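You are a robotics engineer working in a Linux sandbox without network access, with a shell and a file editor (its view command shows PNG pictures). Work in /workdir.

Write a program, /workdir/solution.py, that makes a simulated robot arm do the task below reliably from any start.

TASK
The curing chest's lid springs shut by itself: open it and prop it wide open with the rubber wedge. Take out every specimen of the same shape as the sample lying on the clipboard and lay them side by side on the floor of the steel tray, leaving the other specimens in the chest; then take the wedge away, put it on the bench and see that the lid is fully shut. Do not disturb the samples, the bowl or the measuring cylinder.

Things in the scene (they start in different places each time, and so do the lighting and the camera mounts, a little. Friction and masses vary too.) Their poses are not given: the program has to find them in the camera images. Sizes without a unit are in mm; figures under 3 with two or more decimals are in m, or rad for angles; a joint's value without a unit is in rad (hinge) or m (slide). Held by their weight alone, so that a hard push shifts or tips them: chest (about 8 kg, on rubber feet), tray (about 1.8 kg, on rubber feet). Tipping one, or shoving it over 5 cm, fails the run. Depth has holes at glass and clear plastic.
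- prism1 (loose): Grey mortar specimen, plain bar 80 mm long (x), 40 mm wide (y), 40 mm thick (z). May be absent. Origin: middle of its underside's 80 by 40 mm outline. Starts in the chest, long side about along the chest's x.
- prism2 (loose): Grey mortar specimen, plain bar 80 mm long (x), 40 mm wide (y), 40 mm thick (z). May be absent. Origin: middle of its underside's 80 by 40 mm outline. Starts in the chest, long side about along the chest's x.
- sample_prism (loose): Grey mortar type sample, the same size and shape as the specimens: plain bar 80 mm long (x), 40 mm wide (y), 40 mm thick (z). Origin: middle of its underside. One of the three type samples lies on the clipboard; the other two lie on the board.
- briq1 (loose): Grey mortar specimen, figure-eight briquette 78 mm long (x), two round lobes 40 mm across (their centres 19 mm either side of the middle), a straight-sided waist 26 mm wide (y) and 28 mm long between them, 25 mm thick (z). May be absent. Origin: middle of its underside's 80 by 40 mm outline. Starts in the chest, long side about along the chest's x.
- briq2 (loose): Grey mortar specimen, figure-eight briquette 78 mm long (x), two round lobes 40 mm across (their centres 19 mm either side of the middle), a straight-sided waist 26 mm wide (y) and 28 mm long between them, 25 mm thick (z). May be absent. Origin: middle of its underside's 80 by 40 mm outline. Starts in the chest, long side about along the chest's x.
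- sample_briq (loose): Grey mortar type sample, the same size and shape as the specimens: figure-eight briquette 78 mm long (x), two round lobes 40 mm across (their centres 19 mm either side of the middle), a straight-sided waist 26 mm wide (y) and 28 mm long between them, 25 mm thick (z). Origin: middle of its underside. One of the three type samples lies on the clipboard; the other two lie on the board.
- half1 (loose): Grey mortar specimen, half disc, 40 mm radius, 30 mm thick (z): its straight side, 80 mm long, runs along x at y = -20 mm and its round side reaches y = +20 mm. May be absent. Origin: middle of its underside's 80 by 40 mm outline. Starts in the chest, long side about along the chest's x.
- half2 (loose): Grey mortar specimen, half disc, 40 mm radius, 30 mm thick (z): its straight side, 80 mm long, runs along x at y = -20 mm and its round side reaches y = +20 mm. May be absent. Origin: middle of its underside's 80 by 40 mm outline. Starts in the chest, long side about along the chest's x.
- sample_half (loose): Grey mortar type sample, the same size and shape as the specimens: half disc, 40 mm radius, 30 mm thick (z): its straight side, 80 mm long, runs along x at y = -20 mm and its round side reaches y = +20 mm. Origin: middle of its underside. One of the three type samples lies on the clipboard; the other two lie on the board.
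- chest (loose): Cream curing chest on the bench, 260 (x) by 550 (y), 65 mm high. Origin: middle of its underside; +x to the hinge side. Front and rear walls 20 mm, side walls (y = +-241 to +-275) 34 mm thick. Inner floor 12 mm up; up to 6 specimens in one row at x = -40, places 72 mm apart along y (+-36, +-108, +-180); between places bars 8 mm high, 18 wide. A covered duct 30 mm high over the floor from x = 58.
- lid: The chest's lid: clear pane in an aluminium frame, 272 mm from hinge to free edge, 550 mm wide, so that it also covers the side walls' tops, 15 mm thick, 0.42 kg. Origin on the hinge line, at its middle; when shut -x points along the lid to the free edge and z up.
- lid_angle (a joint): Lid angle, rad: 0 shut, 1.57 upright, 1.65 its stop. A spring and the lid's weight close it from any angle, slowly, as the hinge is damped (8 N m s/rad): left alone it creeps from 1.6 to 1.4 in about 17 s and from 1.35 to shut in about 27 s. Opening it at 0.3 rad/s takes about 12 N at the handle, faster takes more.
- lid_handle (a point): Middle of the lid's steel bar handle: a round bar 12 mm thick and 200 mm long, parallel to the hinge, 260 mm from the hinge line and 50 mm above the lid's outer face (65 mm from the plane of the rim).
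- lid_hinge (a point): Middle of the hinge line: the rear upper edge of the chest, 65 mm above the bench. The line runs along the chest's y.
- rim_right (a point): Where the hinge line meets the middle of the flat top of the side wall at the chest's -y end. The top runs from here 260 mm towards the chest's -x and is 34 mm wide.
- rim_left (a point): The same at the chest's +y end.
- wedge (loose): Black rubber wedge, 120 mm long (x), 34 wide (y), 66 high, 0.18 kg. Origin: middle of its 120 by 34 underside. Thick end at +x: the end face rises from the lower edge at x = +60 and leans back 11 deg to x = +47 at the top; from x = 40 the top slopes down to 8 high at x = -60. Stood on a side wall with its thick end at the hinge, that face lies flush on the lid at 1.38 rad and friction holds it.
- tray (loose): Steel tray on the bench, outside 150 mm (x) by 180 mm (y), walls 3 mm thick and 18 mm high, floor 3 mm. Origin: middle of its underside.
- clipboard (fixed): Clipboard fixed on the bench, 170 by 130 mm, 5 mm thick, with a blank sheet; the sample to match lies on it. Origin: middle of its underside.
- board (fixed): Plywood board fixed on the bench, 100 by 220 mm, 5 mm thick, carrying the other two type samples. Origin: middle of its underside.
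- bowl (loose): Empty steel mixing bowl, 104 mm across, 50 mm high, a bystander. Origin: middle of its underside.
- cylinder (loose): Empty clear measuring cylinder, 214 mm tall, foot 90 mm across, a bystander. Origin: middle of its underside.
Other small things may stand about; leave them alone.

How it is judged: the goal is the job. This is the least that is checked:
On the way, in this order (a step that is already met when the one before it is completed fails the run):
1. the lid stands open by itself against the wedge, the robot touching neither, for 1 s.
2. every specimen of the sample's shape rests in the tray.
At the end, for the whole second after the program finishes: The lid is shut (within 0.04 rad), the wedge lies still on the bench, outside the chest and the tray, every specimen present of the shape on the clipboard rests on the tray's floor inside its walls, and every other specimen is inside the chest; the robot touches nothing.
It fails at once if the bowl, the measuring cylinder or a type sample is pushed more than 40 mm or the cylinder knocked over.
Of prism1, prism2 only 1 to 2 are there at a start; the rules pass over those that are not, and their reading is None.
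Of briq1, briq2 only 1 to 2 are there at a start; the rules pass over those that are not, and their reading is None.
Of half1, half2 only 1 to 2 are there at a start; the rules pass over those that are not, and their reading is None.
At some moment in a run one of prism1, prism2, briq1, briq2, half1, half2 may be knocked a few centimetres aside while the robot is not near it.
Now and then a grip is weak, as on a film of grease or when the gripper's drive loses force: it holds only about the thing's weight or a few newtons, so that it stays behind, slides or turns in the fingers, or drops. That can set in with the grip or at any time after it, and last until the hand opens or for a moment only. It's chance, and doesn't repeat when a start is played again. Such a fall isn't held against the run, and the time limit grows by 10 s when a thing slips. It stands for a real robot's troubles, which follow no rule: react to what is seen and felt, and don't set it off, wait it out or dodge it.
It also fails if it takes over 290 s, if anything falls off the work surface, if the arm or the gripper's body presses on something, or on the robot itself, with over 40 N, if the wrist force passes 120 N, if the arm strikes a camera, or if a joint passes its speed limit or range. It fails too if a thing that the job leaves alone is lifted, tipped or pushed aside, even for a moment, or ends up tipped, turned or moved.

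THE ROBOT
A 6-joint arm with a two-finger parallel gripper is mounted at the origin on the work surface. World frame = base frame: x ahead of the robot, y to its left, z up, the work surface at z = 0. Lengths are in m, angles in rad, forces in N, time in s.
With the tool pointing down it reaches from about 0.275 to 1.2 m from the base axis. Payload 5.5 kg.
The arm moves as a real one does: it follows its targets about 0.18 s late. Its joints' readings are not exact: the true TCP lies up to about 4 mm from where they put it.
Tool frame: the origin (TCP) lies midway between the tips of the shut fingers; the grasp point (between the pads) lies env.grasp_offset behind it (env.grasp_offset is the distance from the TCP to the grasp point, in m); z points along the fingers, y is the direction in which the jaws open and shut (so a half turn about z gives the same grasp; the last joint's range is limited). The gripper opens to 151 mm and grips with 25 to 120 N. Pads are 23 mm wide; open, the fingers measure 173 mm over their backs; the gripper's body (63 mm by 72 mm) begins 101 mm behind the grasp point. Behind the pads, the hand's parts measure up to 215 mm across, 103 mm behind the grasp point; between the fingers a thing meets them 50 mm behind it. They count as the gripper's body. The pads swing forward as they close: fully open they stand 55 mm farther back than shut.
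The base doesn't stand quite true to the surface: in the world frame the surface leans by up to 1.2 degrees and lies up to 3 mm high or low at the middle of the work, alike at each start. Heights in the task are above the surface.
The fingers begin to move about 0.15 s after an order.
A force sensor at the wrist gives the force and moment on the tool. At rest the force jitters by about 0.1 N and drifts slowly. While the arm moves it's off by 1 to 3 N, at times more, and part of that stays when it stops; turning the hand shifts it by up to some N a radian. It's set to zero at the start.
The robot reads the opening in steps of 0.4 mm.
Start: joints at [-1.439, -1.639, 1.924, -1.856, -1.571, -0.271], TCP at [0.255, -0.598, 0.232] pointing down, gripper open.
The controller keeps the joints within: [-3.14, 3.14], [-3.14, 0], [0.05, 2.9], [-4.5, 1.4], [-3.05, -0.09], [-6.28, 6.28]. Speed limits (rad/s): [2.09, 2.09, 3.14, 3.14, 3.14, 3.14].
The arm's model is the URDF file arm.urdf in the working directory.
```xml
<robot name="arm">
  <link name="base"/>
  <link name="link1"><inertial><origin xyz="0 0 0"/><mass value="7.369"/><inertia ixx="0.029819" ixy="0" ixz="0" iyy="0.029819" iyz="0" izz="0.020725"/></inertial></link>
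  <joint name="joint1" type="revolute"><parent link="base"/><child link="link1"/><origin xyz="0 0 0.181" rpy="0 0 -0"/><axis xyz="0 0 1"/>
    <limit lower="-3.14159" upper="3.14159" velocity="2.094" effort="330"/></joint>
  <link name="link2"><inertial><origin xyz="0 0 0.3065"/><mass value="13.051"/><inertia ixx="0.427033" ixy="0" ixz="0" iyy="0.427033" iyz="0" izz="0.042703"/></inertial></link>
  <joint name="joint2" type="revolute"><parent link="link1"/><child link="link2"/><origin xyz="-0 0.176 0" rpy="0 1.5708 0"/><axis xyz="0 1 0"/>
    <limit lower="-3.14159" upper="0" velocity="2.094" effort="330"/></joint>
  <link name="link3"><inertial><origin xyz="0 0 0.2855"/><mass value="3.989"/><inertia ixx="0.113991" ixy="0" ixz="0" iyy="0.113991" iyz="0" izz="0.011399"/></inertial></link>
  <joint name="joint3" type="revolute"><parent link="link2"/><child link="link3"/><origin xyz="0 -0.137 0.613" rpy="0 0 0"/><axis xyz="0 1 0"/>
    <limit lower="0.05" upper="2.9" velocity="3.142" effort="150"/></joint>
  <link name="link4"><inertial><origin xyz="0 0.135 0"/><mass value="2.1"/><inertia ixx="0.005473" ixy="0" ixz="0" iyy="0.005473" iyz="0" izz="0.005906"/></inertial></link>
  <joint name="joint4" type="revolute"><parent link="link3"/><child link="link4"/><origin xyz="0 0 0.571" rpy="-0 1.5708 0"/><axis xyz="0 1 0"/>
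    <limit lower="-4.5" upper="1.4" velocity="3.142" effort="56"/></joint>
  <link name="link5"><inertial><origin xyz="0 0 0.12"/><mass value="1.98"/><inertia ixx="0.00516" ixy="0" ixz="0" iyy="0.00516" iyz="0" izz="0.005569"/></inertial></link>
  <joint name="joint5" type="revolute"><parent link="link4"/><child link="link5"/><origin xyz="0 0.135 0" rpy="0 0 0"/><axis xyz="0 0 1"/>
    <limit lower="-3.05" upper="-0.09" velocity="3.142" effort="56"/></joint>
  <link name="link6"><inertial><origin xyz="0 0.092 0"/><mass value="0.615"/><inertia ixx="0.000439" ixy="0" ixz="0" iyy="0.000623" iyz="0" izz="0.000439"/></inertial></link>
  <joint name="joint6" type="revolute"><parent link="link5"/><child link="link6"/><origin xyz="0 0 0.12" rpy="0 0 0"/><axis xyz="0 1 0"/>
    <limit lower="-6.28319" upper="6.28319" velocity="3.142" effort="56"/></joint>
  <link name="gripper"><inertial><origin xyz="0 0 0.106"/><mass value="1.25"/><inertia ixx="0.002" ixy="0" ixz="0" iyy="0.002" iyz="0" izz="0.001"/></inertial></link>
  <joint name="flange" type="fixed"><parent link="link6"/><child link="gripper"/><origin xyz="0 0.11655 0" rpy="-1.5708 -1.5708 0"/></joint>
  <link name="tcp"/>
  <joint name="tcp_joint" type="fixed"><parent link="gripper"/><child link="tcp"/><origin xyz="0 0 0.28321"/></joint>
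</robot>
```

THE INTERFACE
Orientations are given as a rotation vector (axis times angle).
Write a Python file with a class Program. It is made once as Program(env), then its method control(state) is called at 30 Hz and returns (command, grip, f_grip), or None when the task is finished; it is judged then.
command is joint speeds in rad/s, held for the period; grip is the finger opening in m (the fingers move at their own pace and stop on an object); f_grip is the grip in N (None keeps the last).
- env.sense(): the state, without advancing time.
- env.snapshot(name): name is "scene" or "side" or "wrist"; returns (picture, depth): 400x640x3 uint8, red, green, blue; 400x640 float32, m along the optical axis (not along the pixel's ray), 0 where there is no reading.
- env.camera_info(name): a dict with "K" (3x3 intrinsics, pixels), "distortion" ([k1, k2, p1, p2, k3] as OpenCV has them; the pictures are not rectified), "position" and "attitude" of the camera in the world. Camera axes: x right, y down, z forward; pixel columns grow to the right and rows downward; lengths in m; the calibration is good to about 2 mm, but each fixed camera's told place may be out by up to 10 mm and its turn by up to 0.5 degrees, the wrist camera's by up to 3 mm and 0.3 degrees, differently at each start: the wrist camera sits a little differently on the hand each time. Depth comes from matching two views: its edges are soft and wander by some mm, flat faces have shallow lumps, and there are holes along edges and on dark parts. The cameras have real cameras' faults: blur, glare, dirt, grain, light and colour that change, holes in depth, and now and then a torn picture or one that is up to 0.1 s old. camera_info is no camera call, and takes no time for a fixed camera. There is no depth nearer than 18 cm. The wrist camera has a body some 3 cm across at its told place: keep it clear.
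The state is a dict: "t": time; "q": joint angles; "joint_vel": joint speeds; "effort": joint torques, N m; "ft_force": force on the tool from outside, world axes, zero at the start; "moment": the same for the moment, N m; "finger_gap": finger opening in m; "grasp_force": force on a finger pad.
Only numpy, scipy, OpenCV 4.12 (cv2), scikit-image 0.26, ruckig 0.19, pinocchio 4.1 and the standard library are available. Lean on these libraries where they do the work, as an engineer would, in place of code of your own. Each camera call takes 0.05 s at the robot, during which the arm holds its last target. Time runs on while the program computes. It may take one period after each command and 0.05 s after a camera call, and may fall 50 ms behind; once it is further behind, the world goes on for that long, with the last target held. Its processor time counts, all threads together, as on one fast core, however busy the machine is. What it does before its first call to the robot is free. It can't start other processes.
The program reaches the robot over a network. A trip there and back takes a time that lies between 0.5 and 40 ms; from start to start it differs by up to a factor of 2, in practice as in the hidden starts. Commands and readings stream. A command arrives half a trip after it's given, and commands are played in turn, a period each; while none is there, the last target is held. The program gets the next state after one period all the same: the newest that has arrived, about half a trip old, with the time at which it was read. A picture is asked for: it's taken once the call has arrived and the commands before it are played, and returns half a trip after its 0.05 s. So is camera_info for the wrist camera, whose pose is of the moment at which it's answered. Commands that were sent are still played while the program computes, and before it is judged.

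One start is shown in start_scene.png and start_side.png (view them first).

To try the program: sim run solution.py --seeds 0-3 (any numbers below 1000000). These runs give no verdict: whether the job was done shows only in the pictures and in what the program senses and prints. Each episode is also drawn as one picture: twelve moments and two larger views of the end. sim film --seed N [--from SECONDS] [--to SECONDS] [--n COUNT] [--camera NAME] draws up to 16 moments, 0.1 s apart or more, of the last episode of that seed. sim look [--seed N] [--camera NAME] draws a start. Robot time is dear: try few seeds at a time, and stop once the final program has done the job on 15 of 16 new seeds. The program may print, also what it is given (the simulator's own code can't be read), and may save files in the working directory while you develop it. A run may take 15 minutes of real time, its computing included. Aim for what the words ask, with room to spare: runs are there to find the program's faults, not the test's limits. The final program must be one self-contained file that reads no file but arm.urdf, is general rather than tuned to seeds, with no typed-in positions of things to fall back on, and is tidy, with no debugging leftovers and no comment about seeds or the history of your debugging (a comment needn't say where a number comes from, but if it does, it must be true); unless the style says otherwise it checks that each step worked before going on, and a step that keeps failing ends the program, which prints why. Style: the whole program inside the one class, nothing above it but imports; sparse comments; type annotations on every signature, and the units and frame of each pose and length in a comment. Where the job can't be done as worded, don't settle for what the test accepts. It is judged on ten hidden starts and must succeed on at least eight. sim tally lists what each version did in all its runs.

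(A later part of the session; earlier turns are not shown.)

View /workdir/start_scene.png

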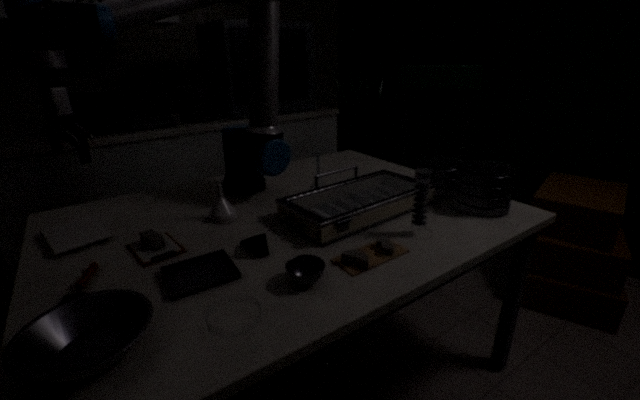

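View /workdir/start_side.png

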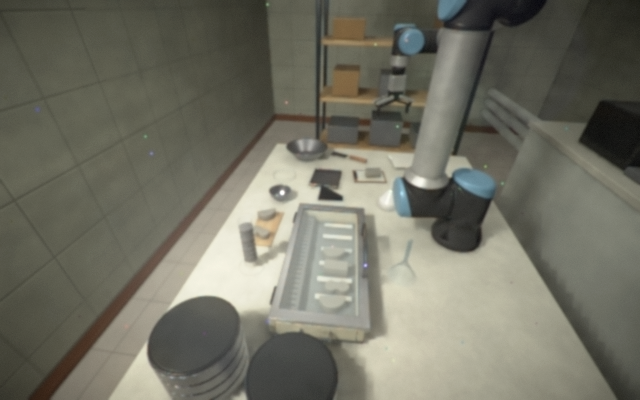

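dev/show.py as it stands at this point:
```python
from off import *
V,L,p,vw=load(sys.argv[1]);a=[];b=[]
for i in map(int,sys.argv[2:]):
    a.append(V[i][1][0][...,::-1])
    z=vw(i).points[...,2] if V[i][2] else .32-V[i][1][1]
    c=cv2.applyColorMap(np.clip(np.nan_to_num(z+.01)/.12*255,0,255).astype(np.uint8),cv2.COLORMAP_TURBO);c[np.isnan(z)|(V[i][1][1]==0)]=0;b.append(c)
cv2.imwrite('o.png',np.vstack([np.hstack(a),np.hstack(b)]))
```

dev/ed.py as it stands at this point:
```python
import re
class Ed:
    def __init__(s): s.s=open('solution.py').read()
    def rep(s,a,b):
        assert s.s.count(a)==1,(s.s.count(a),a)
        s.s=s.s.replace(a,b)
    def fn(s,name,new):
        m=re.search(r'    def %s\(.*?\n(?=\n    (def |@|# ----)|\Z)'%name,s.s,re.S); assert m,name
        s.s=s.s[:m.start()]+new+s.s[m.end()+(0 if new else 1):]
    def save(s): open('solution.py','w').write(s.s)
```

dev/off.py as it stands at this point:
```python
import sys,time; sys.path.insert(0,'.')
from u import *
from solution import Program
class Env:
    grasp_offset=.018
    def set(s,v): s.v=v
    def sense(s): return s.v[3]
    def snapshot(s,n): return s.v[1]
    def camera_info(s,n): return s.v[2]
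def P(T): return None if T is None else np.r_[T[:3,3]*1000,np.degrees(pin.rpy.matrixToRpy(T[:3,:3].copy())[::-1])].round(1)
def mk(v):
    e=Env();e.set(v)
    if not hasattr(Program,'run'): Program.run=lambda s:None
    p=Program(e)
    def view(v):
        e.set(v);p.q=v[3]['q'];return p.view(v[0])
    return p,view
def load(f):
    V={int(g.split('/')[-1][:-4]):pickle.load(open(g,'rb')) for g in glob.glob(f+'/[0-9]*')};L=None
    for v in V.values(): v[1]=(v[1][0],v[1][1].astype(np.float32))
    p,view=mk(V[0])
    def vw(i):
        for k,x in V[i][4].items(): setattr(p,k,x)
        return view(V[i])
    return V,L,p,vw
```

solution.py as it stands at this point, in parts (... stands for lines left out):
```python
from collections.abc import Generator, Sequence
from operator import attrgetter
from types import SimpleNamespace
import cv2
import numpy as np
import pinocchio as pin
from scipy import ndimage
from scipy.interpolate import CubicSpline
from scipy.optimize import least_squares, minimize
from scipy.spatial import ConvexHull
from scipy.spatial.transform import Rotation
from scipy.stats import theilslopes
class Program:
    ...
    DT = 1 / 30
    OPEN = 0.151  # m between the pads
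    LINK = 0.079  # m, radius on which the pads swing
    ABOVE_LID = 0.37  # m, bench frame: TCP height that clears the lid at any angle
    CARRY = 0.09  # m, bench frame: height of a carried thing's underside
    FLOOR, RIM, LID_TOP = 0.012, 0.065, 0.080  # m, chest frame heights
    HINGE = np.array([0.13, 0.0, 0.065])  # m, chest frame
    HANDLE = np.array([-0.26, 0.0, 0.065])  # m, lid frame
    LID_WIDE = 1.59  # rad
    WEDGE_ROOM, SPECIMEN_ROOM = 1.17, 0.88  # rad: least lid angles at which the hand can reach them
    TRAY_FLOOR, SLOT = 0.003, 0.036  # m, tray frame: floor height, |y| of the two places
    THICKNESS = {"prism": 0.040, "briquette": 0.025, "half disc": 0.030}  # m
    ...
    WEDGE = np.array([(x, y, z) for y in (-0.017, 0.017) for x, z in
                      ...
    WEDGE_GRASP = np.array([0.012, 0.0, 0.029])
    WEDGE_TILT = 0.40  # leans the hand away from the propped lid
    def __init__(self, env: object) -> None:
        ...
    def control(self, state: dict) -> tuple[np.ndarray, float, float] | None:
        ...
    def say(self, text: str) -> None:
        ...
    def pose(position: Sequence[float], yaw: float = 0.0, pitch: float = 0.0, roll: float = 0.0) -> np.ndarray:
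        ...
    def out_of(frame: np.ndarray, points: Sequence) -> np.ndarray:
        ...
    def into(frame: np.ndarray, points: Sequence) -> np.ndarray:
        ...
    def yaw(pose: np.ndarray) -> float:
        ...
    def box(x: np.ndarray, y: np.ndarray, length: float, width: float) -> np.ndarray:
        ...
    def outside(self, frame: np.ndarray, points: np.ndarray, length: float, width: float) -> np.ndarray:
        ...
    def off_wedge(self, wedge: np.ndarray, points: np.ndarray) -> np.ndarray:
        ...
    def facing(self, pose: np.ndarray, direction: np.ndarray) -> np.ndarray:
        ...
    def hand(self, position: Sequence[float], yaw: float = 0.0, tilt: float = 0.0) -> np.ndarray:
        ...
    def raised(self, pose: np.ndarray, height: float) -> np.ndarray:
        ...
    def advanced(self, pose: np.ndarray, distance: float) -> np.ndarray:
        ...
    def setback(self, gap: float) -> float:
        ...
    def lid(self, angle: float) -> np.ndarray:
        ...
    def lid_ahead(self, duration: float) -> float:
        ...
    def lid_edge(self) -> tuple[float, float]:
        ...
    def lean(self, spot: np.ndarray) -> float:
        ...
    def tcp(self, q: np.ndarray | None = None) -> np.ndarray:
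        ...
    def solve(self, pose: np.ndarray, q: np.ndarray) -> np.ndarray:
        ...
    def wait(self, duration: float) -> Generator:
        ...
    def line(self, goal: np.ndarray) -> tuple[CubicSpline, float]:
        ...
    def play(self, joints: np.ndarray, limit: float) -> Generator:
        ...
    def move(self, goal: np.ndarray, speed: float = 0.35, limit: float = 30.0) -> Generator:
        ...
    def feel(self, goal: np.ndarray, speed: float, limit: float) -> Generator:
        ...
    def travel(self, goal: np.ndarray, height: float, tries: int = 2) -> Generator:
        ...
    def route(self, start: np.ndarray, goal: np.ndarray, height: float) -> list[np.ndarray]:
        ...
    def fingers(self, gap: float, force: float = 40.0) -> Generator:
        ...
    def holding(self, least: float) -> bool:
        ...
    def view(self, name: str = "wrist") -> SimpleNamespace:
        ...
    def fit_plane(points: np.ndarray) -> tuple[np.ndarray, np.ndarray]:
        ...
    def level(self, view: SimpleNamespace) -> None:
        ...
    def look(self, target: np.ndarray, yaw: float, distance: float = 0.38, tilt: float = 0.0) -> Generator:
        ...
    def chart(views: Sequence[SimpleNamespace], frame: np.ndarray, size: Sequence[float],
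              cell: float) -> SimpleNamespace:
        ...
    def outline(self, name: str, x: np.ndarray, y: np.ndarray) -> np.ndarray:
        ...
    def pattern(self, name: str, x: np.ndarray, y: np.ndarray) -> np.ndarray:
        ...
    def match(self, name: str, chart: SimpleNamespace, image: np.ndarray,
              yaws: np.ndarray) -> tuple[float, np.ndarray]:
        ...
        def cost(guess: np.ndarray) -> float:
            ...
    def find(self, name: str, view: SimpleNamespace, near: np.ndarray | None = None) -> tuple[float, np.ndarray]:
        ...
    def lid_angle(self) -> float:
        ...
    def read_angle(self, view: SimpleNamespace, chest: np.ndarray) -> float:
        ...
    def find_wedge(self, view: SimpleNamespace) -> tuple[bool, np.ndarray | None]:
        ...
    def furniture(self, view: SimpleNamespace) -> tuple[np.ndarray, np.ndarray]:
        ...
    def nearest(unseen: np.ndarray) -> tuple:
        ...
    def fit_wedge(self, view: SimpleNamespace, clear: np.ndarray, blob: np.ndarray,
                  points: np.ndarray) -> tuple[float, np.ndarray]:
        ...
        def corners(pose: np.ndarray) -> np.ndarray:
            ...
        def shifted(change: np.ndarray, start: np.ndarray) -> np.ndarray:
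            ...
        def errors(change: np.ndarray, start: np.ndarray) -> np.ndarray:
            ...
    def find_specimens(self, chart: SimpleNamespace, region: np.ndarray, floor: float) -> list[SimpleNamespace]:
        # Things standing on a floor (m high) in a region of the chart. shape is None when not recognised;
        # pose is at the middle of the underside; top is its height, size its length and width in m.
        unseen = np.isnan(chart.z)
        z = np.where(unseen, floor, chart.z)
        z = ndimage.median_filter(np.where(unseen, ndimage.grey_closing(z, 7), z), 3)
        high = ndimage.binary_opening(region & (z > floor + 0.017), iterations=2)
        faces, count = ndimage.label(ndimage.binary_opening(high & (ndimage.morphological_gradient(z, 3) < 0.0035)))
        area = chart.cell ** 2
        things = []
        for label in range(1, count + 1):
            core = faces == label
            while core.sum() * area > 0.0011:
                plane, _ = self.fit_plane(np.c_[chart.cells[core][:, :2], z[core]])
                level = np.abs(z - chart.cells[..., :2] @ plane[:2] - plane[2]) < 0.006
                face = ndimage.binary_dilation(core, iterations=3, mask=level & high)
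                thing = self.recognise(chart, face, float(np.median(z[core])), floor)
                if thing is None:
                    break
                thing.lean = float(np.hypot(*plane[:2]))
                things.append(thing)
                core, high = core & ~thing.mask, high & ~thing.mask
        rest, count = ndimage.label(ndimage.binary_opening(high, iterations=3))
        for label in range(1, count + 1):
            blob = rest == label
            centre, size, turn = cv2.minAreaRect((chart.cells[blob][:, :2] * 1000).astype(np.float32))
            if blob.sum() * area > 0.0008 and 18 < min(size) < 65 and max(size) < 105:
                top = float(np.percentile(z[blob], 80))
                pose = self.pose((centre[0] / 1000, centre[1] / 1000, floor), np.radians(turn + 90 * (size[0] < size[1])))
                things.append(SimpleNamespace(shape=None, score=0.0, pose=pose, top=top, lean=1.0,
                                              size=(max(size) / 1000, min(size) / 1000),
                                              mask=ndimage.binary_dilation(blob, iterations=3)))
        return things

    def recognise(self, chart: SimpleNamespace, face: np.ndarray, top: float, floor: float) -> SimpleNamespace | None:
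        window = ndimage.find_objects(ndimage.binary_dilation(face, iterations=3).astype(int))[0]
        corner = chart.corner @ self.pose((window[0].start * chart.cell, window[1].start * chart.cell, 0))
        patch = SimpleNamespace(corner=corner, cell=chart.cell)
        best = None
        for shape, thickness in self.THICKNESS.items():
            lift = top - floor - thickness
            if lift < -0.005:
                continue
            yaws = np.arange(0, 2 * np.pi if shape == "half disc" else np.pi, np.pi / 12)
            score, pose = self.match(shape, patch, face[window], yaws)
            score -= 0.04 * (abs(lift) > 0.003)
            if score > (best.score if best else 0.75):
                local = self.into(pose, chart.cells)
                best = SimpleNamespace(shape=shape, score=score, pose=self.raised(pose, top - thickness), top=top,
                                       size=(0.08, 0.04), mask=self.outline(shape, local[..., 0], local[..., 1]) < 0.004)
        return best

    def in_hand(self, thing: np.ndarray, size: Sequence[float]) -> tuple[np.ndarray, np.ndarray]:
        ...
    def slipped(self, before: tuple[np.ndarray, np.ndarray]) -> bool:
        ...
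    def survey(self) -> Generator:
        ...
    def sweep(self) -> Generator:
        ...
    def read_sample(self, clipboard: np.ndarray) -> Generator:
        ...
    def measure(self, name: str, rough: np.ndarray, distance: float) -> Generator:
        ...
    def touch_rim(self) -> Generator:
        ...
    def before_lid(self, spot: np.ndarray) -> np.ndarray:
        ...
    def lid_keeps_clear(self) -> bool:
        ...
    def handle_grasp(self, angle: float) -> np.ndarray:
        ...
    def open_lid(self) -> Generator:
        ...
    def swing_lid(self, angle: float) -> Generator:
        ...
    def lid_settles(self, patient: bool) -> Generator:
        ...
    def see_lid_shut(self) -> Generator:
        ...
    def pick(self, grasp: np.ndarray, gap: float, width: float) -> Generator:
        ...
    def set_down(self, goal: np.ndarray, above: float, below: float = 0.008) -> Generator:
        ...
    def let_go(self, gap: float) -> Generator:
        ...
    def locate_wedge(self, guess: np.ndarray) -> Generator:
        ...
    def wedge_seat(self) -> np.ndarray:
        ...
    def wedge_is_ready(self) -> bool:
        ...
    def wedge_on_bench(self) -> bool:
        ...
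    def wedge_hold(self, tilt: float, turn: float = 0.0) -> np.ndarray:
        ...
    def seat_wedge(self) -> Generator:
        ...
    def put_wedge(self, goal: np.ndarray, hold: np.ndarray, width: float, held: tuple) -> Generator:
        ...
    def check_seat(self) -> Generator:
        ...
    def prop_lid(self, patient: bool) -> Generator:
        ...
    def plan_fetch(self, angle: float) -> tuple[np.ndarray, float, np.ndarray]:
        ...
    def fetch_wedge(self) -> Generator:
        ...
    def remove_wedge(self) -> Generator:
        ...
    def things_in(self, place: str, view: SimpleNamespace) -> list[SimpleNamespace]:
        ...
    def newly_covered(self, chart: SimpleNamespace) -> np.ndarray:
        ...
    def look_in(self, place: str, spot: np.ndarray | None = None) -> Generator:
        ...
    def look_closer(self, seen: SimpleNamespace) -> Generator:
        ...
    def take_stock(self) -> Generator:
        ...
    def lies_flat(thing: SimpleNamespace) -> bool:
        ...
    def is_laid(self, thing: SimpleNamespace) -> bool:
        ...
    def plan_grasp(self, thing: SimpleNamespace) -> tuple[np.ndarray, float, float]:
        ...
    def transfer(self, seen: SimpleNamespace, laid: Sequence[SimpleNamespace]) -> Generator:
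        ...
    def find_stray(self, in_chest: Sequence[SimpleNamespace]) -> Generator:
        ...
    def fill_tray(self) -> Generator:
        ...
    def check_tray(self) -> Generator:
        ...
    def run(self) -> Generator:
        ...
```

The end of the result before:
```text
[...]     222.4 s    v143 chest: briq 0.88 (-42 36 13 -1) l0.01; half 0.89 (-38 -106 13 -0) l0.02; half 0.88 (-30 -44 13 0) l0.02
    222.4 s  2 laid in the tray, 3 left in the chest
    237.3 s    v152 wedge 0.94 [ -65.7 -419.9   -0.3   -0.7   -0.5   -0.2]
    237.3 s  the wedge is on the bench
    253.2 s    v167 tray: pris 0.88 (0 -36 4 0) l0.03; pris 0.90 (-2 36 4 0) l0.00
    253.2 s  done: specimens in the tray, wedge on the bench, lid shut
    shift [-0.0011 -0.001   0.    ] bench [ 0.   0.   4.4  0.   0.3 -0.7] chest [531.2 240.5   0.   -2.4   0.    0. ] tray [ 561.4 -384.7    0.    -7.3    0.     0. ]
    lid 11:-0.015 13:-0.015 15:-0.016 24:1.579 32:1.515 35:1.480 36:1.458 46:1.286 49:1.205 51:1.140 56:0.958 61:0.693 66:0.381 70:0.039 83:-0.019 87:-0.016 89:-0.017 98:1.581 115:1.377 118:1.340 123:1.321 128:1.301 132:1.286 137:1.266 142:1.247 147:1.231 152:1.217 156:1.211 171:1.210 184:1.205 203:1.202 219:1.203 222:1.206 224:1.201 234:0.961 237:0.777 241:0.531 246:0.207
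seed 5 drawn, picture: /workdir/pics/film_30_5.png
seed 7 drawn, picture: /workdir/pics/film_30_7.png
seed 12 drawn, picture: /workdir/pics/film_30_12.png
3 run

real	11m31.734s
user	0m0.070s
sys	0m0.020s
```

```bash
cd /workdir; python3 dev/show.py data/re42a3c 67 68 70
```

View /workdir/o.png

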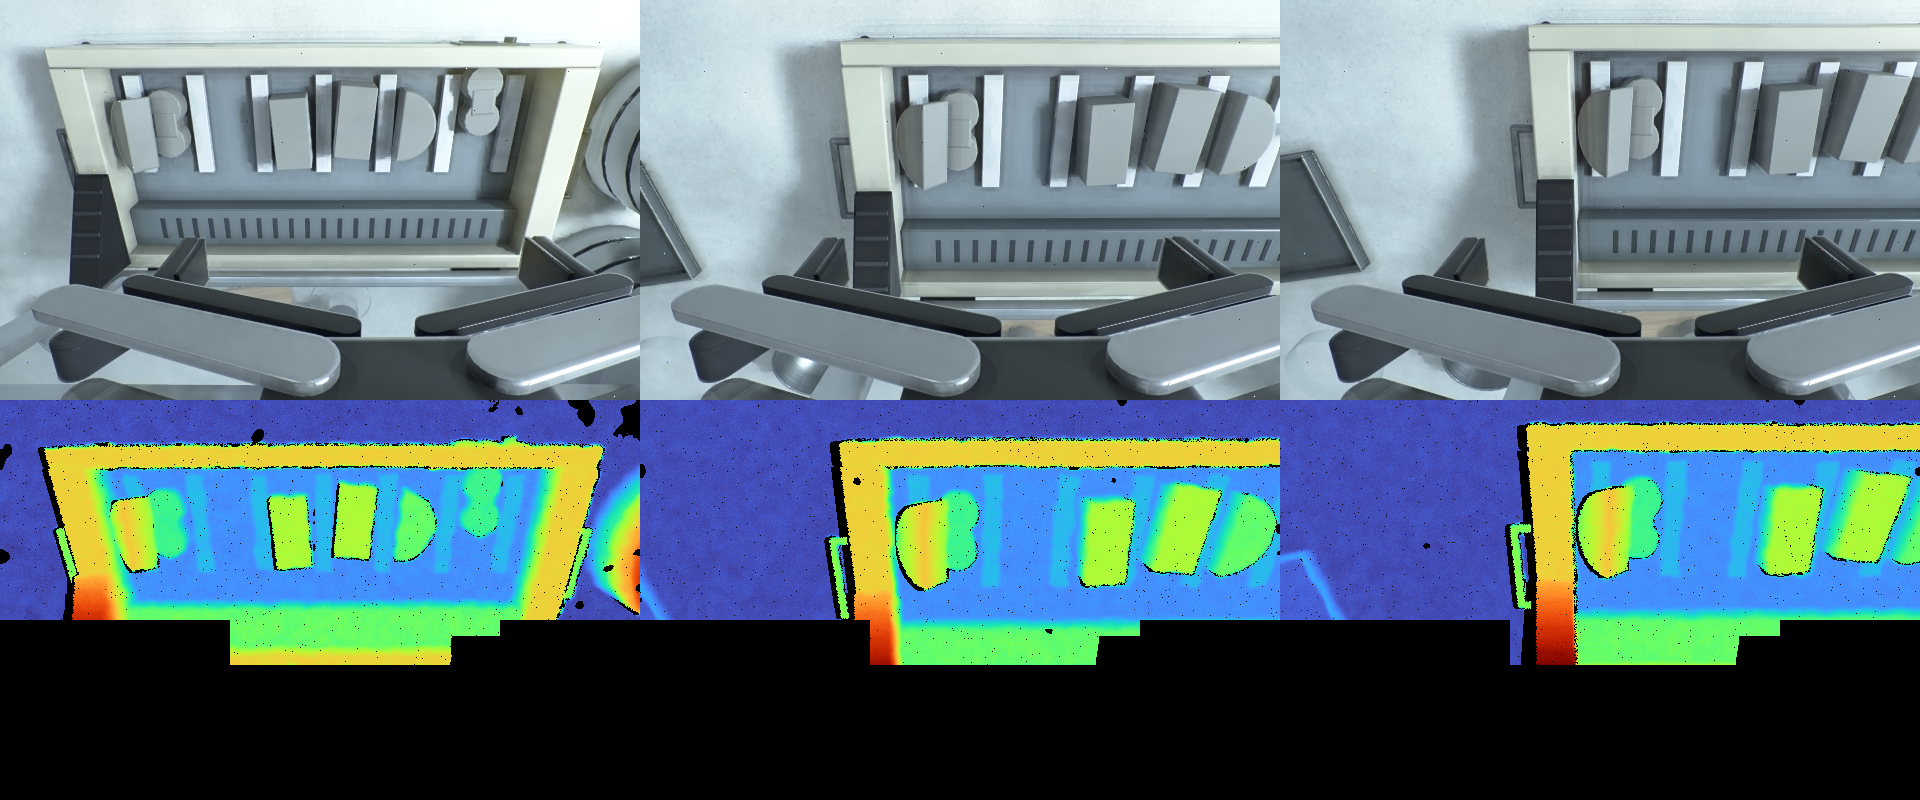

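```bash
cd /workdir; cat > dev/e11.py <<'E'
from ed import *
e=Ed()
a=e.s.index("        rest, count = ndimage.label(ndimage.binary_opening(high, iterations=3))");b=e.s.index("    def recognise(")
e.s=e.s[:a]+'''        return things + self.find_lumps(chart, np.where(high, z, floor), floor)

    def find_lumps(self, chart: SimpleNamespace, z: np.ndarray, floor: float) -> list[SimpleNamespace]:
        # Lumps of a specimen's size in the heights z (m); a pile is cut higher until its top piece is left.
        lumps = []
        for cut in floor + np.arange(0.017, 0.05, 0.004):
            labels, count = ndimage.label(ndimage.binary_opening(z > cut, iterations=3))
            for label in range(1, count + 1):
                blob = labels == label
                centre, size, turn = cv2.minAreaRect(chart.cells[blob][:, :2].astype(np.float32))
                if blob.sum() * chart.cell ** 2 > 0.0008 and 0.018 < min(size) < 0.056 and max(size) < 0.095:
                    mask = ndimage.binary_dilation(blob, iterations=3)
                    pose = self.pose((*centre, floor), np.radians(turn + 90 * (size[0] < size[1])))
                    lumps.append(SimpleNamespace(shape=None, score=0.0, pose=pose, top=np.percentile(z[blob], 80),
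                                                 lean=1.0, size=(max(size), min(size)), mask=mask))
                    z = np.where(mask, floor, z)
        return lumps

'''+e.s[b:]
e.save()
E
python3 dev/e11.py; cat > dev/a8.py <<'E'
from off import *
V,L,p,vw=load('data/re42a3c')
for i in (67,68,69,70,75,79,96,100):
    v=vw(i);p.propped=True;p.angle=1.23
    for th in p.things_in('chest',v):
        F=np.linalg.inv(p.chest)
        if (F@th.pose)[1,3]<-.15:
            try: g=p.plan_grasp(th);g=(P(F@g[0]),np.round(g[1:],3))
            except RuntimeError as e: g=e
            print(i,th.shape,P(F@th.pose),np.round(th.size,3),round(th.top,3),g)
E
python3 dev/a8.py; sed -n 1,480p solution.py
```

```bash
cd /workdir; sed -n '481,860p' solution.py
```

```bash
cd /workdir; sed -n '861,$p' solution.py
```

```text
67 briquette [ -47.5 -174.1   12.5   -3.3    0.     0. ] [0.08 0.04] 0.037 (array([ -47.5, -174.1,   18. ,  -93.3,    0. ,  180. ]), array([0.085, 0.08 ]))
67 None [ -35.6 -214.2   12.  -177.3    0.     0. ] [0.09  0.048] 0.065 (array([ -35.6, -214.2,   30.4,  -87.3,    0. ,  180. ]), array([0.106, 0.09 ]))
68 None [ -40. -212.   12. -180.    0.    0.] [0.086 0.05 ] 0.065 (array([ -40. , -212. ,   25.8,  -90. ,    0. ,  180. ]), array([0.098, 0.086]))
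69 None [ -41.3 -212.2   12.   177.3   -0.     0. ] [0.088 0.051] 0.064 (array([ -41.3, -212.2,   39.2,  -92.7,    0. ,  180. ]), array([0.104, 0.088]))
70 None [ -40.5 -212.    12.   177.5   -0.     0. ] [0.087 0.051] 0.065 (array([ -40.2, -204. ,   27.5,  -92.5,    0. , -180. ]), array([0.103, 0.087]))
75 None [ -40.9 -212.2   12.   176.8   -0.     0. ] [0.086 0.051] 0.064 (array([ -40.5, -204.2,   33. ,  -93.2,    0. ,  180. ]), array([0.102, 0.086]))
79 None [ -39. -211.   12. -180.    0.    0.] [0.084 0.052] 0.064 (array([ -39. , -211. ,   31.6,  -90. ,    0. ,  180. ]), array([0.1  , 0.084]))
96 None [ -42. -212.   12. -180.    0.    0.] [0.086 0.05 ] 0.065 (array([ -42., -212.,   38.,  -90.,    0.,  180.]), array([0.102, 0.086]))
100 None [ -38. -211.   12. -180.    0.    0.] [0.086 0.052] 0.064 (array([ -38. , -211. ,   32.4,  -90. ,    0. ,  180. ]), array([0.102, 0.086]))
from collections.abc import Generator, Sequence
from operator import attrgetter
from types import SimpleNamespace

import cv2
import numpy as np
import pinocchio as pin
from scipy import ndimage
from scipy.interpolate import CubicSpline
from scipy.optimize import least_squares, minimize
from scipy.spatial import ConvexHull
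from scipy.spatial.transform import Rotation
from scipy.stats import theilslopes


class Program:
    # Units everywhere: m, rad, s, N. A pose is a 4x4 matrix. Poses and points are in the bench
    # frame (the base frame levelled so that the bench is z = 0) unless a comment names another.
    # Steps are generators that yield one joint target per control period.
    DT = 1 / 30
    OPEN = 0.151  # m between the pads
    LINK = 0.079  # m, radius on which the pads swing
    ABOVE_LID = 0.37  # m, bench frame: TCP height that clears the lid at any angle
    CARRY = 0.09  # m, bench frame: height of a carried thing's underside
    FLOOR, RIM, LID_TOP = 0.012, 0.065, 0.080  # m, chest frame heights
    HINGE = np.array([0.13, 0.0, 0.065])  # m, chest frame
    HANDLE = np.array([-0.26, 0.0, 0.065])  # m, lid frame
    LID_WIDE = 1.59  # rad
    WEDGE_ROOM, SPECIMEN_ROOM = 1.17, 0.88  # rad: least lid angles at which the hand can reach them
    TRAY_FLOOR, SLOT = 0.003, 0.036  # m, tray frame: floor height, |y| of the two places
    THICKNESS = {"prism": 0.040, "briquette": 0.025, "half disc": 0.030}  # m
    # m, wedge frame: its corners, and the grasp point just above its centre of mass
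    WEDGE = np.array([(x, y, z) for y in (-0.017, 0.017) for x, z in
                      ((-0.06, 0), (0.06, 0), (0.047, 0.066), (0.04, 0.066), (-0.06, 0.008))])
    WEDGE_GRASP = np.array([0.012, 0.0, 0.029])
    WEDGE_TILT = 0.40  # leans the hand away from the propped lid

    def __init__(self, env: object) -> None:
        cv2.setNumThreads(1)
        self.env = env
        self.model = pin.buildModelFromUrdf("arm.urdf")
        self.data = self.model.createData()
        self.tcp_id = self.model.getFrameId("tcp")
        self.wedge_faces = np.unique(ConvexHull(self.WEDGE).equations.round(6), axis=0)
        self.rays = {}
        self.bench = np.eye(4)  # pose of the bench frame in the base frame
        self.mount = np.eye(4)  # told pose of the wrist camera in the tool frame
        self.camera_shift = np.zeros(3)  # m, tool frame: correction of the wrist camera's place
        self.bench_points = []  # m, base frame
        self.chest = self.tray = self.wedge = self.wedge_home = None
        self.side_chest = None  # the chest's pose as the side camera sees it
        self.side = -1.0  # sign of y, chest frame, of the wall that takes the wedge
        self.shape = None
        self.wanted = 1
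        self.others = []
        self.bare_views = []
        self.angle = self.angle_time = 0.0  # the lid's angle when last seen, and when that was
        self.propped = False
        self.sag = 0.0  # rad/s at which the propped lid pushes the wedge out
        self.rim_touched = False
        self.state = env.sense()
        self.q = np.array(self.state["q"], float)
        self.grip, self.force = self.OPEN, 40.0
        self.job = self.run()

    def control(self, state: dict) -> tuple[np.ndarray, float, float] | None:
        self.state = state
        try:
            target = next(self.job)
        except StopIteration:
            return None
        except RuntimeError as error:
            self.say(f"giving up: {error}")
            return None
        limit = 0.8 * self.model.velocityLimit
        speed = np.clip((target - self.q) / self.DT, -limit, limit)
        self.q = self.q + speed * self.DT
        return speed, self.grip, self.force

    def say(self, text: str) -> None:
        print(f"{self.state['t']:5.1f} s  {text}")

    # ---- geometry

    @staticmethod
    def pose(position: Sequence[float], yaw: float = 0.0, pitch: float = 0.0, roll: float = 0.0) -> np.ndarray:
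        pose = np.eye(4)
        pose[:3, :3] = pin.rpy.rpyToMatrix(float(roll), float(pitch), float(yaw))
        pose[:3, 3] = position
        return pose

    @staticmethod
    def out_of(frame: np.ndarray, points: Sequence) -> np.ndarray:
        # points: m, given in the frame; the result is in its parent
        return np.asarray(points) @ frame[:3, :3].T + frame[:3, 3]

    @staticmethod
    def into(frame: np.ndarray, points: Sequence) -> np.ndarray:
        # points: m, given in the frame's parent; the result is in the frame
        return (np.asarray(points) - frame[:3, 3]) @ frame[:3, :3]

    @staticmethod
    def yaw(pose: np.ndarray) -> float:
        return float(np.arctan2(pose[1, 0], pose[0, 0]))

    @staticmethod
    def box(x: np.ndarray, y: np.ndarray, length: float, width: float) -> np.ndarray:
        # m outside a rectangle centred on the frame of x and y; negative inside
        return np.maximum(np.abs(x) - length / 2, np.abs(y) - width / 2)

    def outside(self, frame: np.ndarray, points: np.ndarray, length: float, width: float) -> np.ndarray:
        local = self.into(frame, points)
        return self.box(local[..., 0], local[..., 1], length, width)

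    def off_wedge(self, wedge: np.ndarray, points: np.ndarray) -> np.ndarray:
        # m outside the wedge at this pose
        return (self.into(wedge, points) @ self.wedge_faces[:, :3].T + self.wedge_faces[:, 3]).max(axis=-1)

    def facing(self, pose: np.ndarray, direction: np.ndarray) -> np.ndarray:
        # The pose or its half turn about z, whichever has x along the direction.
        return pose if pose[:2, 0] @ direction[:2] >= 0 else pose @ self.pose((0, 0, 0), np.pi)

    def hand(self, position: Sequence[float], yaw: float = 0.0, tilt: float = 0.0) -> np.ndarray:
        # Tool pose pointing down, in the position's frame; camera and tilt are towards -x at yaw 0.
        return self.pose(position, yaw, np.pi - tilt)

    def raised(self, pose: np.ndarray, height: float) -> np.ndarray:
        return self.pose((0, 0, height)) @ pose

    def advanced(self, pose: np.ndarray, distance: float) -> np.ndarray:
        # distance: m along the pose's own z
        return pose @ self.pose((0, 0, distance))

    def setback(self, gap: float) -> float:
        # m, tool frame: how far the fingertips stand behind the TCP at this opening
        return self.LINK - np.sqrt(self.LINK ** 2 - (gap / 2) ** 2)

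    def lid(self, angle: float) -> np.ndarray:
        return self.chest @ self.pose(self.HINGE, 0, angle)

    def lid_ahead(self, duration: float) -> float:
        # The lid's angle this long from now; the free rate roughly matches the task's closing times.
        angle = self.angle
        duration += self.state["t"] - self.angle_time
        for _ in range(20):
            angle -= (self.sag if self.propped else 0.0085 + 0.066 * np.cos(angle)) * duration / 20
        return max(angle, min(self.angle, 0.0))

    def lid_edge(self) -> tuple[float, float]:
        # m, chest frame: x and z that the free edge may reach while the hand is under it
        angle = max(self.lid_ahead(7.0), self.SPECIMEN_ROOM)
        return self.HINGE[0] - 0.272 * np.cos(angle), self.HINGE[2] + 0.272 * np.sin(angle)

    def lean(self, spot: np.ndarray) -> float:
        # The tilt that keeps the hand off the open lid while it grips and lifts at the spot.
        x, y, _ = self.into(self.chest, spot)
        if self.angle < 0.1 or abs(y) > 0.4:
            return 0.0
        edge_x, edge_z = self.lid_edge()
        rise, room = edge_z - np.array([0.025, 0.105]), np.array([0.062, 0.054])  # m: gripping, lifted
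        return max(0.0, np.max(np.arctan2(x - edge_x, rise) + np.arcsin(room / np.hypot(x - edge_x, rise))))

    # ---- motion

    def tcp(self, q: np.ndarray | None = None) -> np.ndarray:
        pin.framesForwardKinematics(self.model, self.data, self.q if q is None else np.asarray(q))
        return np.linalg.inv(self.bench) @ self.data.oMf[self.tcp_id].homogeneous

    def solve(self, pose: np.ndarray, q: np.ndarray) -> np.ndarray:
        goal = self.bench @ pose  # base frame
        for _ in range(60):
            pin.framesForwardKinematics(self.model, self.data, q)
            now = self.data.oMf[self.tcp_id]
            error = np.r_[goal[:3, 3] - now.translation, pin.log3(goal[:3, :3] @ now.rotation.T)]
            if np.linalg.norm(error) < 1e-5:
                if np.all((q > self.model.lowerPositionLimit + 0.03) & (q < self.model.upperPositionLimit - 0.03)):
                    return q
                break
            jacobian = pin.computeFrameJacobian(self.model, self.data, q, self.tcp_id, pin.LOCAL_WORLD_ALIGNED)
            step = jacobian.T @ np.linalg.solve(jacobian @ jacobian.T + 1e-6 * np.eye(6), error)
            q = q + step * min(1.0, 0.3 / np.abs(step).max())
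        raise RuntimeError(f"the arm cannot reach {pose[:3, 3].round(3)}")

    def wait(self, duration: float) -> Generator:
        for _ in range(round(duration / self.DT)):
            yield self.q

    def line(self, goal: np.ndarray) -> tuple[CubicSpline, float]:
        # Joint path over 0..1 of a straight move to the goal, and its length in m.
        start = self.tcp()
        turn = pin.log3(start[:3, :3].T @ goal[:3, :3])
        shift = goal[:3, 3] - start[:3, 3]
        shares = np.linspace(0, 1, 21)
        joints = [self.q]
        for share in shares[1:]:
            pose = self.pose(start[:3, 3] + share * shift)
            pose[:3, :3] = start[:3, :3] @ pin.exp3(share * turn)
            joints.append(self.solve(pose, joints[-1]))
        joints = np.array(joints)
        if np.linalg.norm(turn) > 1:  # big turns go the way round that keeps the last joint off its stops
            joints[:, 5] -= shares * 2 * np.pi * np.round((joints[-1, 5] - 2.2) / (2 * np.pi))
        return CubicSpline(shares, joints), float(np.linalg.norm(shift))

    def play(self, joints: np.ndarray, limit: float) -> Generator:
        # Returns whether a new load on the wrist, of more than the limit (N), stopped the arm.
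        before = np.array(self.state["ft_force"])
        for q in joints:
            force = self.state["ft_force"]
            if np.linalg.norm(force - before) > limit and np.linalg.norm(force) > np.linalg.norm(before) - 5:
                yield from np.linspace(self.q, self.state["q"], 4)[1:]
                yield from self.wait(0.3)
                return True
            yield q
        return False

    def move(self, goal: np.ndarray, speed: float = 0.35, limit: float = 30.0) -> Generator:
        # Straight move; returns whether it was stopped by a bump.
        path, length = self.line(goal)
        sweep = (np.abs(path(path.x, 1)) / self.model.velocityLimit).max()
        duration = max(length / speed, 2.0 * np.sqrt(length), 3.0 * sweep, 1.6 * np.sqrt(sweep), self.DT)
        u = np.linspace(0, 1, int(duration / self.DT) + 2)[1:]
        return (yield from self.play(path(10 * u ** 3 - 15 * u ** 4 + 6 * u ** 5), limit))

    def feel(self, goal: np.ndarray, speed: float, limit: float) -> Generator:
        # Creeps towards the goal; returns whether it was stopped by a touch.
        yield from self.wait(0.3)
        path, length = self.line(goal)
        u = np.r_[np.linspace(0, 1, int(length / speed / self.DT) + 2), np.ones(7)]
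        return (yield from self.play(path(u), limit))

    def travel(self, goal: np.ndarray, height: float, tries: int = 2) -> Generator:
        # Up, across with the TCP at this height (m) or more, and down.
        speed = 0.35 if self.grip > 0 else 0.22  # m/s, empty or carrying
        for pose in self.route(self.tcp(), goal, height):
            if not np.allclose(pose, self.tcp(), atol=2e-4) and (yield from self.move(pose, speed)):
                self.say(f"bumped into something near {self.tcp()[:3, 3].round(3)}")
                if tries == 1:
                    raise RuntimeError("the way is blocked")
                return (yield from self.travel(goal, max(height, self.tcp()[2, 3]) + 0.04, tries - 1))

    def route(self, start: np.ndarray, goal: np.ndarray, height: float) -> list[np.ndarray]:
        # Tool poses that lead over an open lid, or in and out in front of it.
        ends = [start, goal]
        if self.angle < 0.1:
            return [self.raised(pose, max(0.0, height - pose[2, 3])) for pose in ends] + [goal]
        front, flank = min(-0.05, self.lid_edge()[0] - 0.07), 0.34  # m, chest frame: x and |y| clear of the lid
        near = [abs(self.into(self.chest, pose[:3, 3])[1]) < flank for pose in ends]
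        over = [pose[2, 3] > 0.31 or self.into(self.lid(self.angle), pose[:3, 3])[2] > 0 for pose in ends]
        if np.any(np.logical_and(near, over)) or height >= self.ABOVE_LID:
            height = max(height, self.ABOVE_LID)
            for k in np.flatnonzero(np.greater(near, over)):
                x = self.into(self.chest, ends[k][:3, 3])[0]
                ends[k] = self.pose(min(0.0, front - x) * self.chest[:3, 0]) @ ends[k]
        way = [self.raised(pose, max(0.0, height - pose[2, 3])) for pose in ends]
        if height < self.ABOVE_LID and near[0] != near[1]:
            a, b = (self.into(self.chest, pose[:3, 3]) for pose in way)  # chest frame
            crossing = a + (b - a) * (self.side * flank - a[1]) / (b[1] - a[1])
            if crossing[0] > front + 0.015:
                via = way[int(near[1])].copy()
                via[:3, 3] = self.out_of(self.chest, (front, *crossing[1:]))
                way.insert(1, via)
        return [ends[0], *way, ends[1], goal]

    def fingers(self, gap: float, force: float = 40.0) -> Generator:
        self.grip, self.force = min(gap, self.OPEN), force
        gaps = []
        while len(gaps) < 75 and abs(self.state["finger_gap"] - self.grip) > 0.001:
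            gaps.append(self.state["finger_gap"])
            if len(gaps) > 14 and np.ptp(gaps[-6:]) < 0.0005:
                break
            yield self.q

    def holding(self, least: float) -> bool:
        # least: m, the narrowest opening that still has the thing in it
        return self.state["finger_gap"] > least

    # ---- seeing

    def view(self, name: str = "wrist") -> SimpleNamespace:
        # points: m, bench frame, per pixel, NaN without a reading; camera: its pose.
        picture, depth = self.env.snapshot(name)
        info = self.env.camera_info(name)
        if name not in self.rays:
            pixels = np.dstack(np.meshgrid(np.arange(640.0), np.arange(400.0))).reshape(-1, 1, 2)
            flat = cv2.undistortPoints(pixels, info["K"], info["distortion"]).reshape(400, 640, 2)
            self.rays[name] = np.dstack([flat, np.ones((400, 640))])
        camera = self.pose(info["position"])
        camera[:3, :3] = Rotation.from_rotvec(info["attitude"]).as_matrix()
        camera = np.linalg.inv(self.bench) @ camera
        clear = np.ones(depth.shape, bool)
        if name == "wrist":
            self.mount = np.linalg.inv(self.tcp()) @ camera
            camera[:3, 3] += self.tcp()[:3, :3] @ self.camera_shift
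            clear[265:] = clear[220:, :230] = clear[220:, 500:] = False  # the open hand
        points = self.out_of(camera, self.rays[name] * np.where(clear & (depth > 0), depth, np.nan)[..., None])
        ground = points[::4, ::4][np.abs(points[::4, ::4, 2]) < 0.035]
        if self.chest is not None:
            ground[self.outside(self.chest, ground, 0.26, 0.55) < 0, 2] -= self.FLOOR
        if self.tray is not None:
            ground[self.outside(self.tray, ground, 0.15, 0.18) < 0, 2] -= self.TRAY_FLOOR
        if len(ground) > 300:
            plane, ground = self.fit_plane(ground)
            points[..., 2] -= points[..., :2] @ plane[:2] + plane[2]
            camera[2, 3] -= ground[:, 2].mean()
        return SimpleNamespace(points=points, ground=ground, camera=camera, info=info, clear=clear,
                               grey=cv2.medianBlur(cv2.cvtColor(picture, cv2.COLOR_RGB2GRAY), 3))

    @staticmethod
    def fit_plane(points: np.ndarray) -> tuple[np.ndarray, np.ndarray]:
        # (a, b, c) of the dominant plane z = a x + b y + c, in the points' frame, and the points on it.
        design = np.c_[points[:, :2], np.ones(len(points))]
        plane = np.array([0, 0, np.median(points[:, 2])])
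        for band in (0.012, 0.006, 0.004, 0.003, 0.002, 0.002):
            error = np.abs(points[:, 2] - design @ plane)
            near = error <= max(band, np.percentile(error, 25))
            plane = np.linalg.lstsq(design[near], points[near, 2], rcond=None)[0]
        return plane, points[near]

    def level(self, view: SimpleNamespace) -> None:
        self.bench_points.append(self.out_of(self.bench, view.ground))
        (a, b, c), _ = self.fit_plane(np.vstack(self.bench_points))
        self.bench = self.pose((0, 0, c), 0, -np.arctan(a), np.arctan(b))

    def look(self, target: np.ndarray, yaw: float, distance: float = 0.38, tilt: float = 0.0) -> Generator:
        # Shows the target in the part of the picture that the hand leaves free, distance m from the camera.
        seen_at = np.array([0.087 - 0.158 * distance, -0.02, distance - 0.224])  # m, tool frame
        goal = self.hand(target, yaw, tilt) @ self.pose(-seen_at)
        if self.lid_keeps_clear() and self.tcp()[2, 3] > 0.12:
            self.grip = self.OPEN
        yield from self.travel(goal, 0.15 if self.lid_keeps_clear() else self.ABOVE_LID)
        yield from self.fingers(self.OPEN)
        yield from self.wait(0.4)
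        return self.view()

    @staticmethod
    def chart(views: Sequence[SimpleNamespace], frame: np.ndarray, size: Sequence[float],
              cell: float) -> SimpleNamespace:
        # Height map (m, NaN where unseen) of a size[0] by size[1] m patch centred on the frame.
        shape = np.round(np.array(size) / cell).astype(int)
        corner = frame @ Program.pose((*(-(shape - 1) * cell / 2), -frame[2, 3]))  # pose of cell (0, 0)
        points = Program.into(corner, np.vstack([view.points[view.points[..., 2] < 0.15] for view in views]))
        index = np.round(points[:, :2] / cell).astype(int)
        within = np.all((index >= 0) & (index < shape), axis=1)
        z = np.full(shape, -np.inf)
        np.maximum.at(z, tuple(index[within].T), points[within, 2])
        z[np.isinf(z)] = np.nan
        cells = Program.out_of(corner, np.dstack([*np.indices(shape) * cell, np.zeros(shape)]))
        return SimpleNamespace(z=z, corner=corner, cell=cell, cells=cells)

    def outline(self, name: str, x: np.ndarray, y: np.ndarray) -> np.ndarray:
        # m outside a specimen's outline, for x and y in its own frame
        if name == "prism":
            return self.box(x, y, 0.08, 0.04)
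        if name == "briquette":
            return np.minimum(np.hypot(np.abs(x) - 0.019, y) - 0.02, self.box(x, y, 0.028, 0.026))
        return np.maximum(np.hypot(x, y + 0.02) - 0.04, -0.02 - y)

    def pattern(self, name: str, x: np.ndarray, y: np.ndarray) -> np.ndarray:
        # Matched filter for a thing, for x and y in m in its own frame.
        if name == "tray":
            edge = np.abs(self.box(x, y, 0.147, 0.177)) - 0.004
        elif name == "lid":
            edge = self.box(x, y, 0.272, 0.55)
            edge = np.where(edge < -0.024, np.inf, edge)
        elif name == "clipboard":
            edge = self.box(x, y, 0.17, 0.13)
            edge = np.where(edge < -0.03, np.inf, edge)
        else:
            edge = self.outline(name, x, y)
        inner, outer = edge < 0, (edge >= 0) & (edge < 0.012)
        return (inner / inner.sum() - outer / outer.sum()).astype(np.float32)

    def match(self, name: str, chart: SimpleNamespace, image: np.ndarray,
              yaws: np.ndarray) -> tuple[float, np.ndarray]:
        # Best score (1 is perfect) and pose of a thing in a 0..1 image; yaws are in the chart's frame.
        reach = int({"lid": 0.33, "tray": 0.14, "clipboard": 0.125}.get(name, 0.062) / chart.cell)
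        x, y = np.mgrid[-reach:reach + 1, -reach:reach + 1] * chart.cell
        image = cv2.GaussianBlur(image.astype(np.float32), (0, 0), 0.8)
        padded = np.pad(image, reach)
        found = []
        for yaw in yaws:
            c, s = np.cos(yaw), np.sin(yaw)
            scores = cv2.matchTemplate(padded, self.pattern(name, c * x + s * y, c * y - s * x), cv2.TM_CCORR)
            found.append((scores.max(), *np.unravel_index(scores.argmax(), scores.shape), yaw * reach))
        x, y = x + chart.cell / 2, y + chart.cell / 2
        weights = self.pattern(name, x * 1.0001, y * 1.0001)
        used = weights != 0
        i, j, weights = x[used] / chart.cell, y[used] / chart.cell, weights[used]

        def cost(guess: np.ndarray) -> float:
            c, s = np.cos(guess[2] / reach), np.sin(guess[2] / reach)
            where = [guess[0] + c * i - s * j, guess[1] + s * i + c * j]
            return -float(weights @ ndimage.map_coordinates(image, where, order=1))

        start = np.array(max(found)[1:], float)
        best = minimize(cost, start, method="Nelder-Mead",
                        options={"initial_simplex": start + np.eye(4, 3), "xatol": 0.05})
        return -best.fun, chart.corner @ self.pose((*best.x[:2] * chart.cell, 0), best.x[2] / reach)

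    def find(self, name: str, view: SimpleNamespace, near: np.ndarray | None = None) -> tuple[float, np.ndarray]:
        # Score and pose of the shut lid, the tray or the clipboard: near a pose, or anywhere in reach.
        if near is None:
            chart = self.chart([view], self.pose((0.55, 0, 0)), (0.9, 1.6), 0.005)
            yaws = np.arange(0, np.pi, 0.05 if name == "lid" else 0.09)
        else:
            chart = self.chart([view], near, (0.38, 0.66) if name == "lid" else (0.26, 0.28), 0.002)
            yaws = np.linspace(-0.06, 0.06, 5)
        unseen = np.isnan(chart.z)
        z = chart.z[self.nearest(unseen)]
        if name == "lid":
            image = ndimage.binary_closing(np.abs(chart.z - self.LID_TOP + 0.002) < 0.008)
        elif name == "tray":
            image = np.clip((ndimage.white_tophat(z, round(0.025 / chart.cell) | 1) - 0.002) / 0.006, 0, 1) * (z < 0.025)
        else:
            image = (z > 0.003) & (z < 0.016)
        score, pose = self.match(name, chart, image * ~ndimage.binary_erosion(unseen, iterations=3), yaws)
        return score, self.facing(pose, pose[:3, 3] if near is None else near[:3, 0])

    def lid_angle(self) -> float:
        # From the side camera; a surprising reading must be repeated.
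        expected = self.lid_ahead(0.0)
        for _ in range(8):
            angle = self.read_angle(self.view("side"), self.side_chest)
            if abs(angle - expected) < 0.05:
                self.angle, self.angle_time = angle, self.state["t"]
                return angle
            expected = angle
        raise RuntimeError("the lid cannot be seen")

    def read_angle(self, view: SimpleNamespace, chest: np.ndarray) -> float:
        # The angle of the lid's frame at the end away from the wedge, or NaN.
        x, y, z = (self.into(chest, view.points[view.points[..., 2] > self.RIM + 0.008]) - self.HINGE).T
        eye = self.into(chest, view.camera[:3, 3]) - self.HINGE  # m, chest axes from the hinge, like x, y, z
        radius, along = np.hypot(x, z), -self.side * y
        rails = (radius > 0.14) & (radius < 0.265) & (along > 0.12) & (along < 0.272)
        rails &= (radius > 0.24) | (along > 0.243)
        angles, radius = np.arctan2(z[rails], -x[rails]), radius[rails]
        counts, edges = np.histogram(angles, np.arange(0, 1.75, 0.01))
        near = np.abs(angles - edges[ndimage.gaussian_filter1d(counts * 1.0, 2).argmax()]) < 0.06
        if near.sum() < 40:
            return np.nan
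        outer_face = np.clip(0.5 + (np.arctan2(eye[2], -eye[0]) - np.median(angles[near])) / 1.2, 0, 1)
        return float(np.median(angles[near] - outer_face * (self.LID_TOP - self.RIM) / radius[near]))

    def find_wedge(self, view: SimpleNamespace) -> tuple[bool, np.ndarray | None]:
        # Whether the fit is good enough to grip by, and the wedge's likeliest pose.
        z = view.points[..., 2]
        ground = view.grey[np.abs(z) < 0.003]
        shade = view.grey / np.percentile(ground if len(ground) > 500 else view.grey, 70)
        low, lid = self.furniture(view)
        clear = view.clear & ~lid
        best_score, best = 0.66, None
        for threshold in (0.42, np.where(z > 0.007, 0.8, 0.36), 0.28):  # plain, under glare, among shadows
            dark = ndimage.binary_closing(clear & ~low & (shade < threshold))
            labels, _ = ndimage.label(ndimage.binary_opening(dark, np.ones((5, 5))))
            big = np.flatnonzero(np.bincount(labels.ravel())[1:] > 400) + 1
            for label in big[np.argsort(ndimage.mean(shade, labels, big))][:4]:
                blob = labels == label
                points = view.points[blob & (z > 0.008)]
                if len(points) < 100 or np.percentile(points[:, 2], 90) < 0.027 or np.percentile(shade[blob], 25) > 0.45:
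                    continue
                if np.linalg.norm(np.subtract(*np.percentile(points[:, :2], [90, 10], axis=0))) < 0.15:
                    score, pose = self.fit_wedge(view, clear, blob, points[::len(points) // 300 + 1])
                    if score > 0.82:
                        return True, pose
                    if score > best_score:
                        best_score, best = score, pose
        return False, best

    def furniture(self, view: SimpleNamespace) -> tuple[np.ndarray, np.ndarray]:
        # Pixels on the bench or the chest, and on the lid: shadows and reflections can be as dark as the wedge.
        if self.chest is None:
            return view.points[..., 2] < 0.003, ~view.clear
        x, y, z = np.moveaxis(self.into(self.chest, view.points), 2, 0)
        top = np.select([self.box(x, y, 0.268, 0.558) > 0, self.box(x, y, 0.212, 0.474) > 0, x > 0.052],
                        [0.0, self.RIM, self.FLOOR + 0.03], self.FLOOR)
        low = z < top + 0.003
        x, y, z = np.moveaxis(self.into(self.lid(self.lid_angle()), view.points), 2, 0)
        lid = (self.box(x + 0.13, y, 0.3, 0.57) < 0) & (np.abs(z - 0.007) < 0.017) & ~low
        return low, ndimage.binary_opening(lid[self.nearest(np.isnan(z))])
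```

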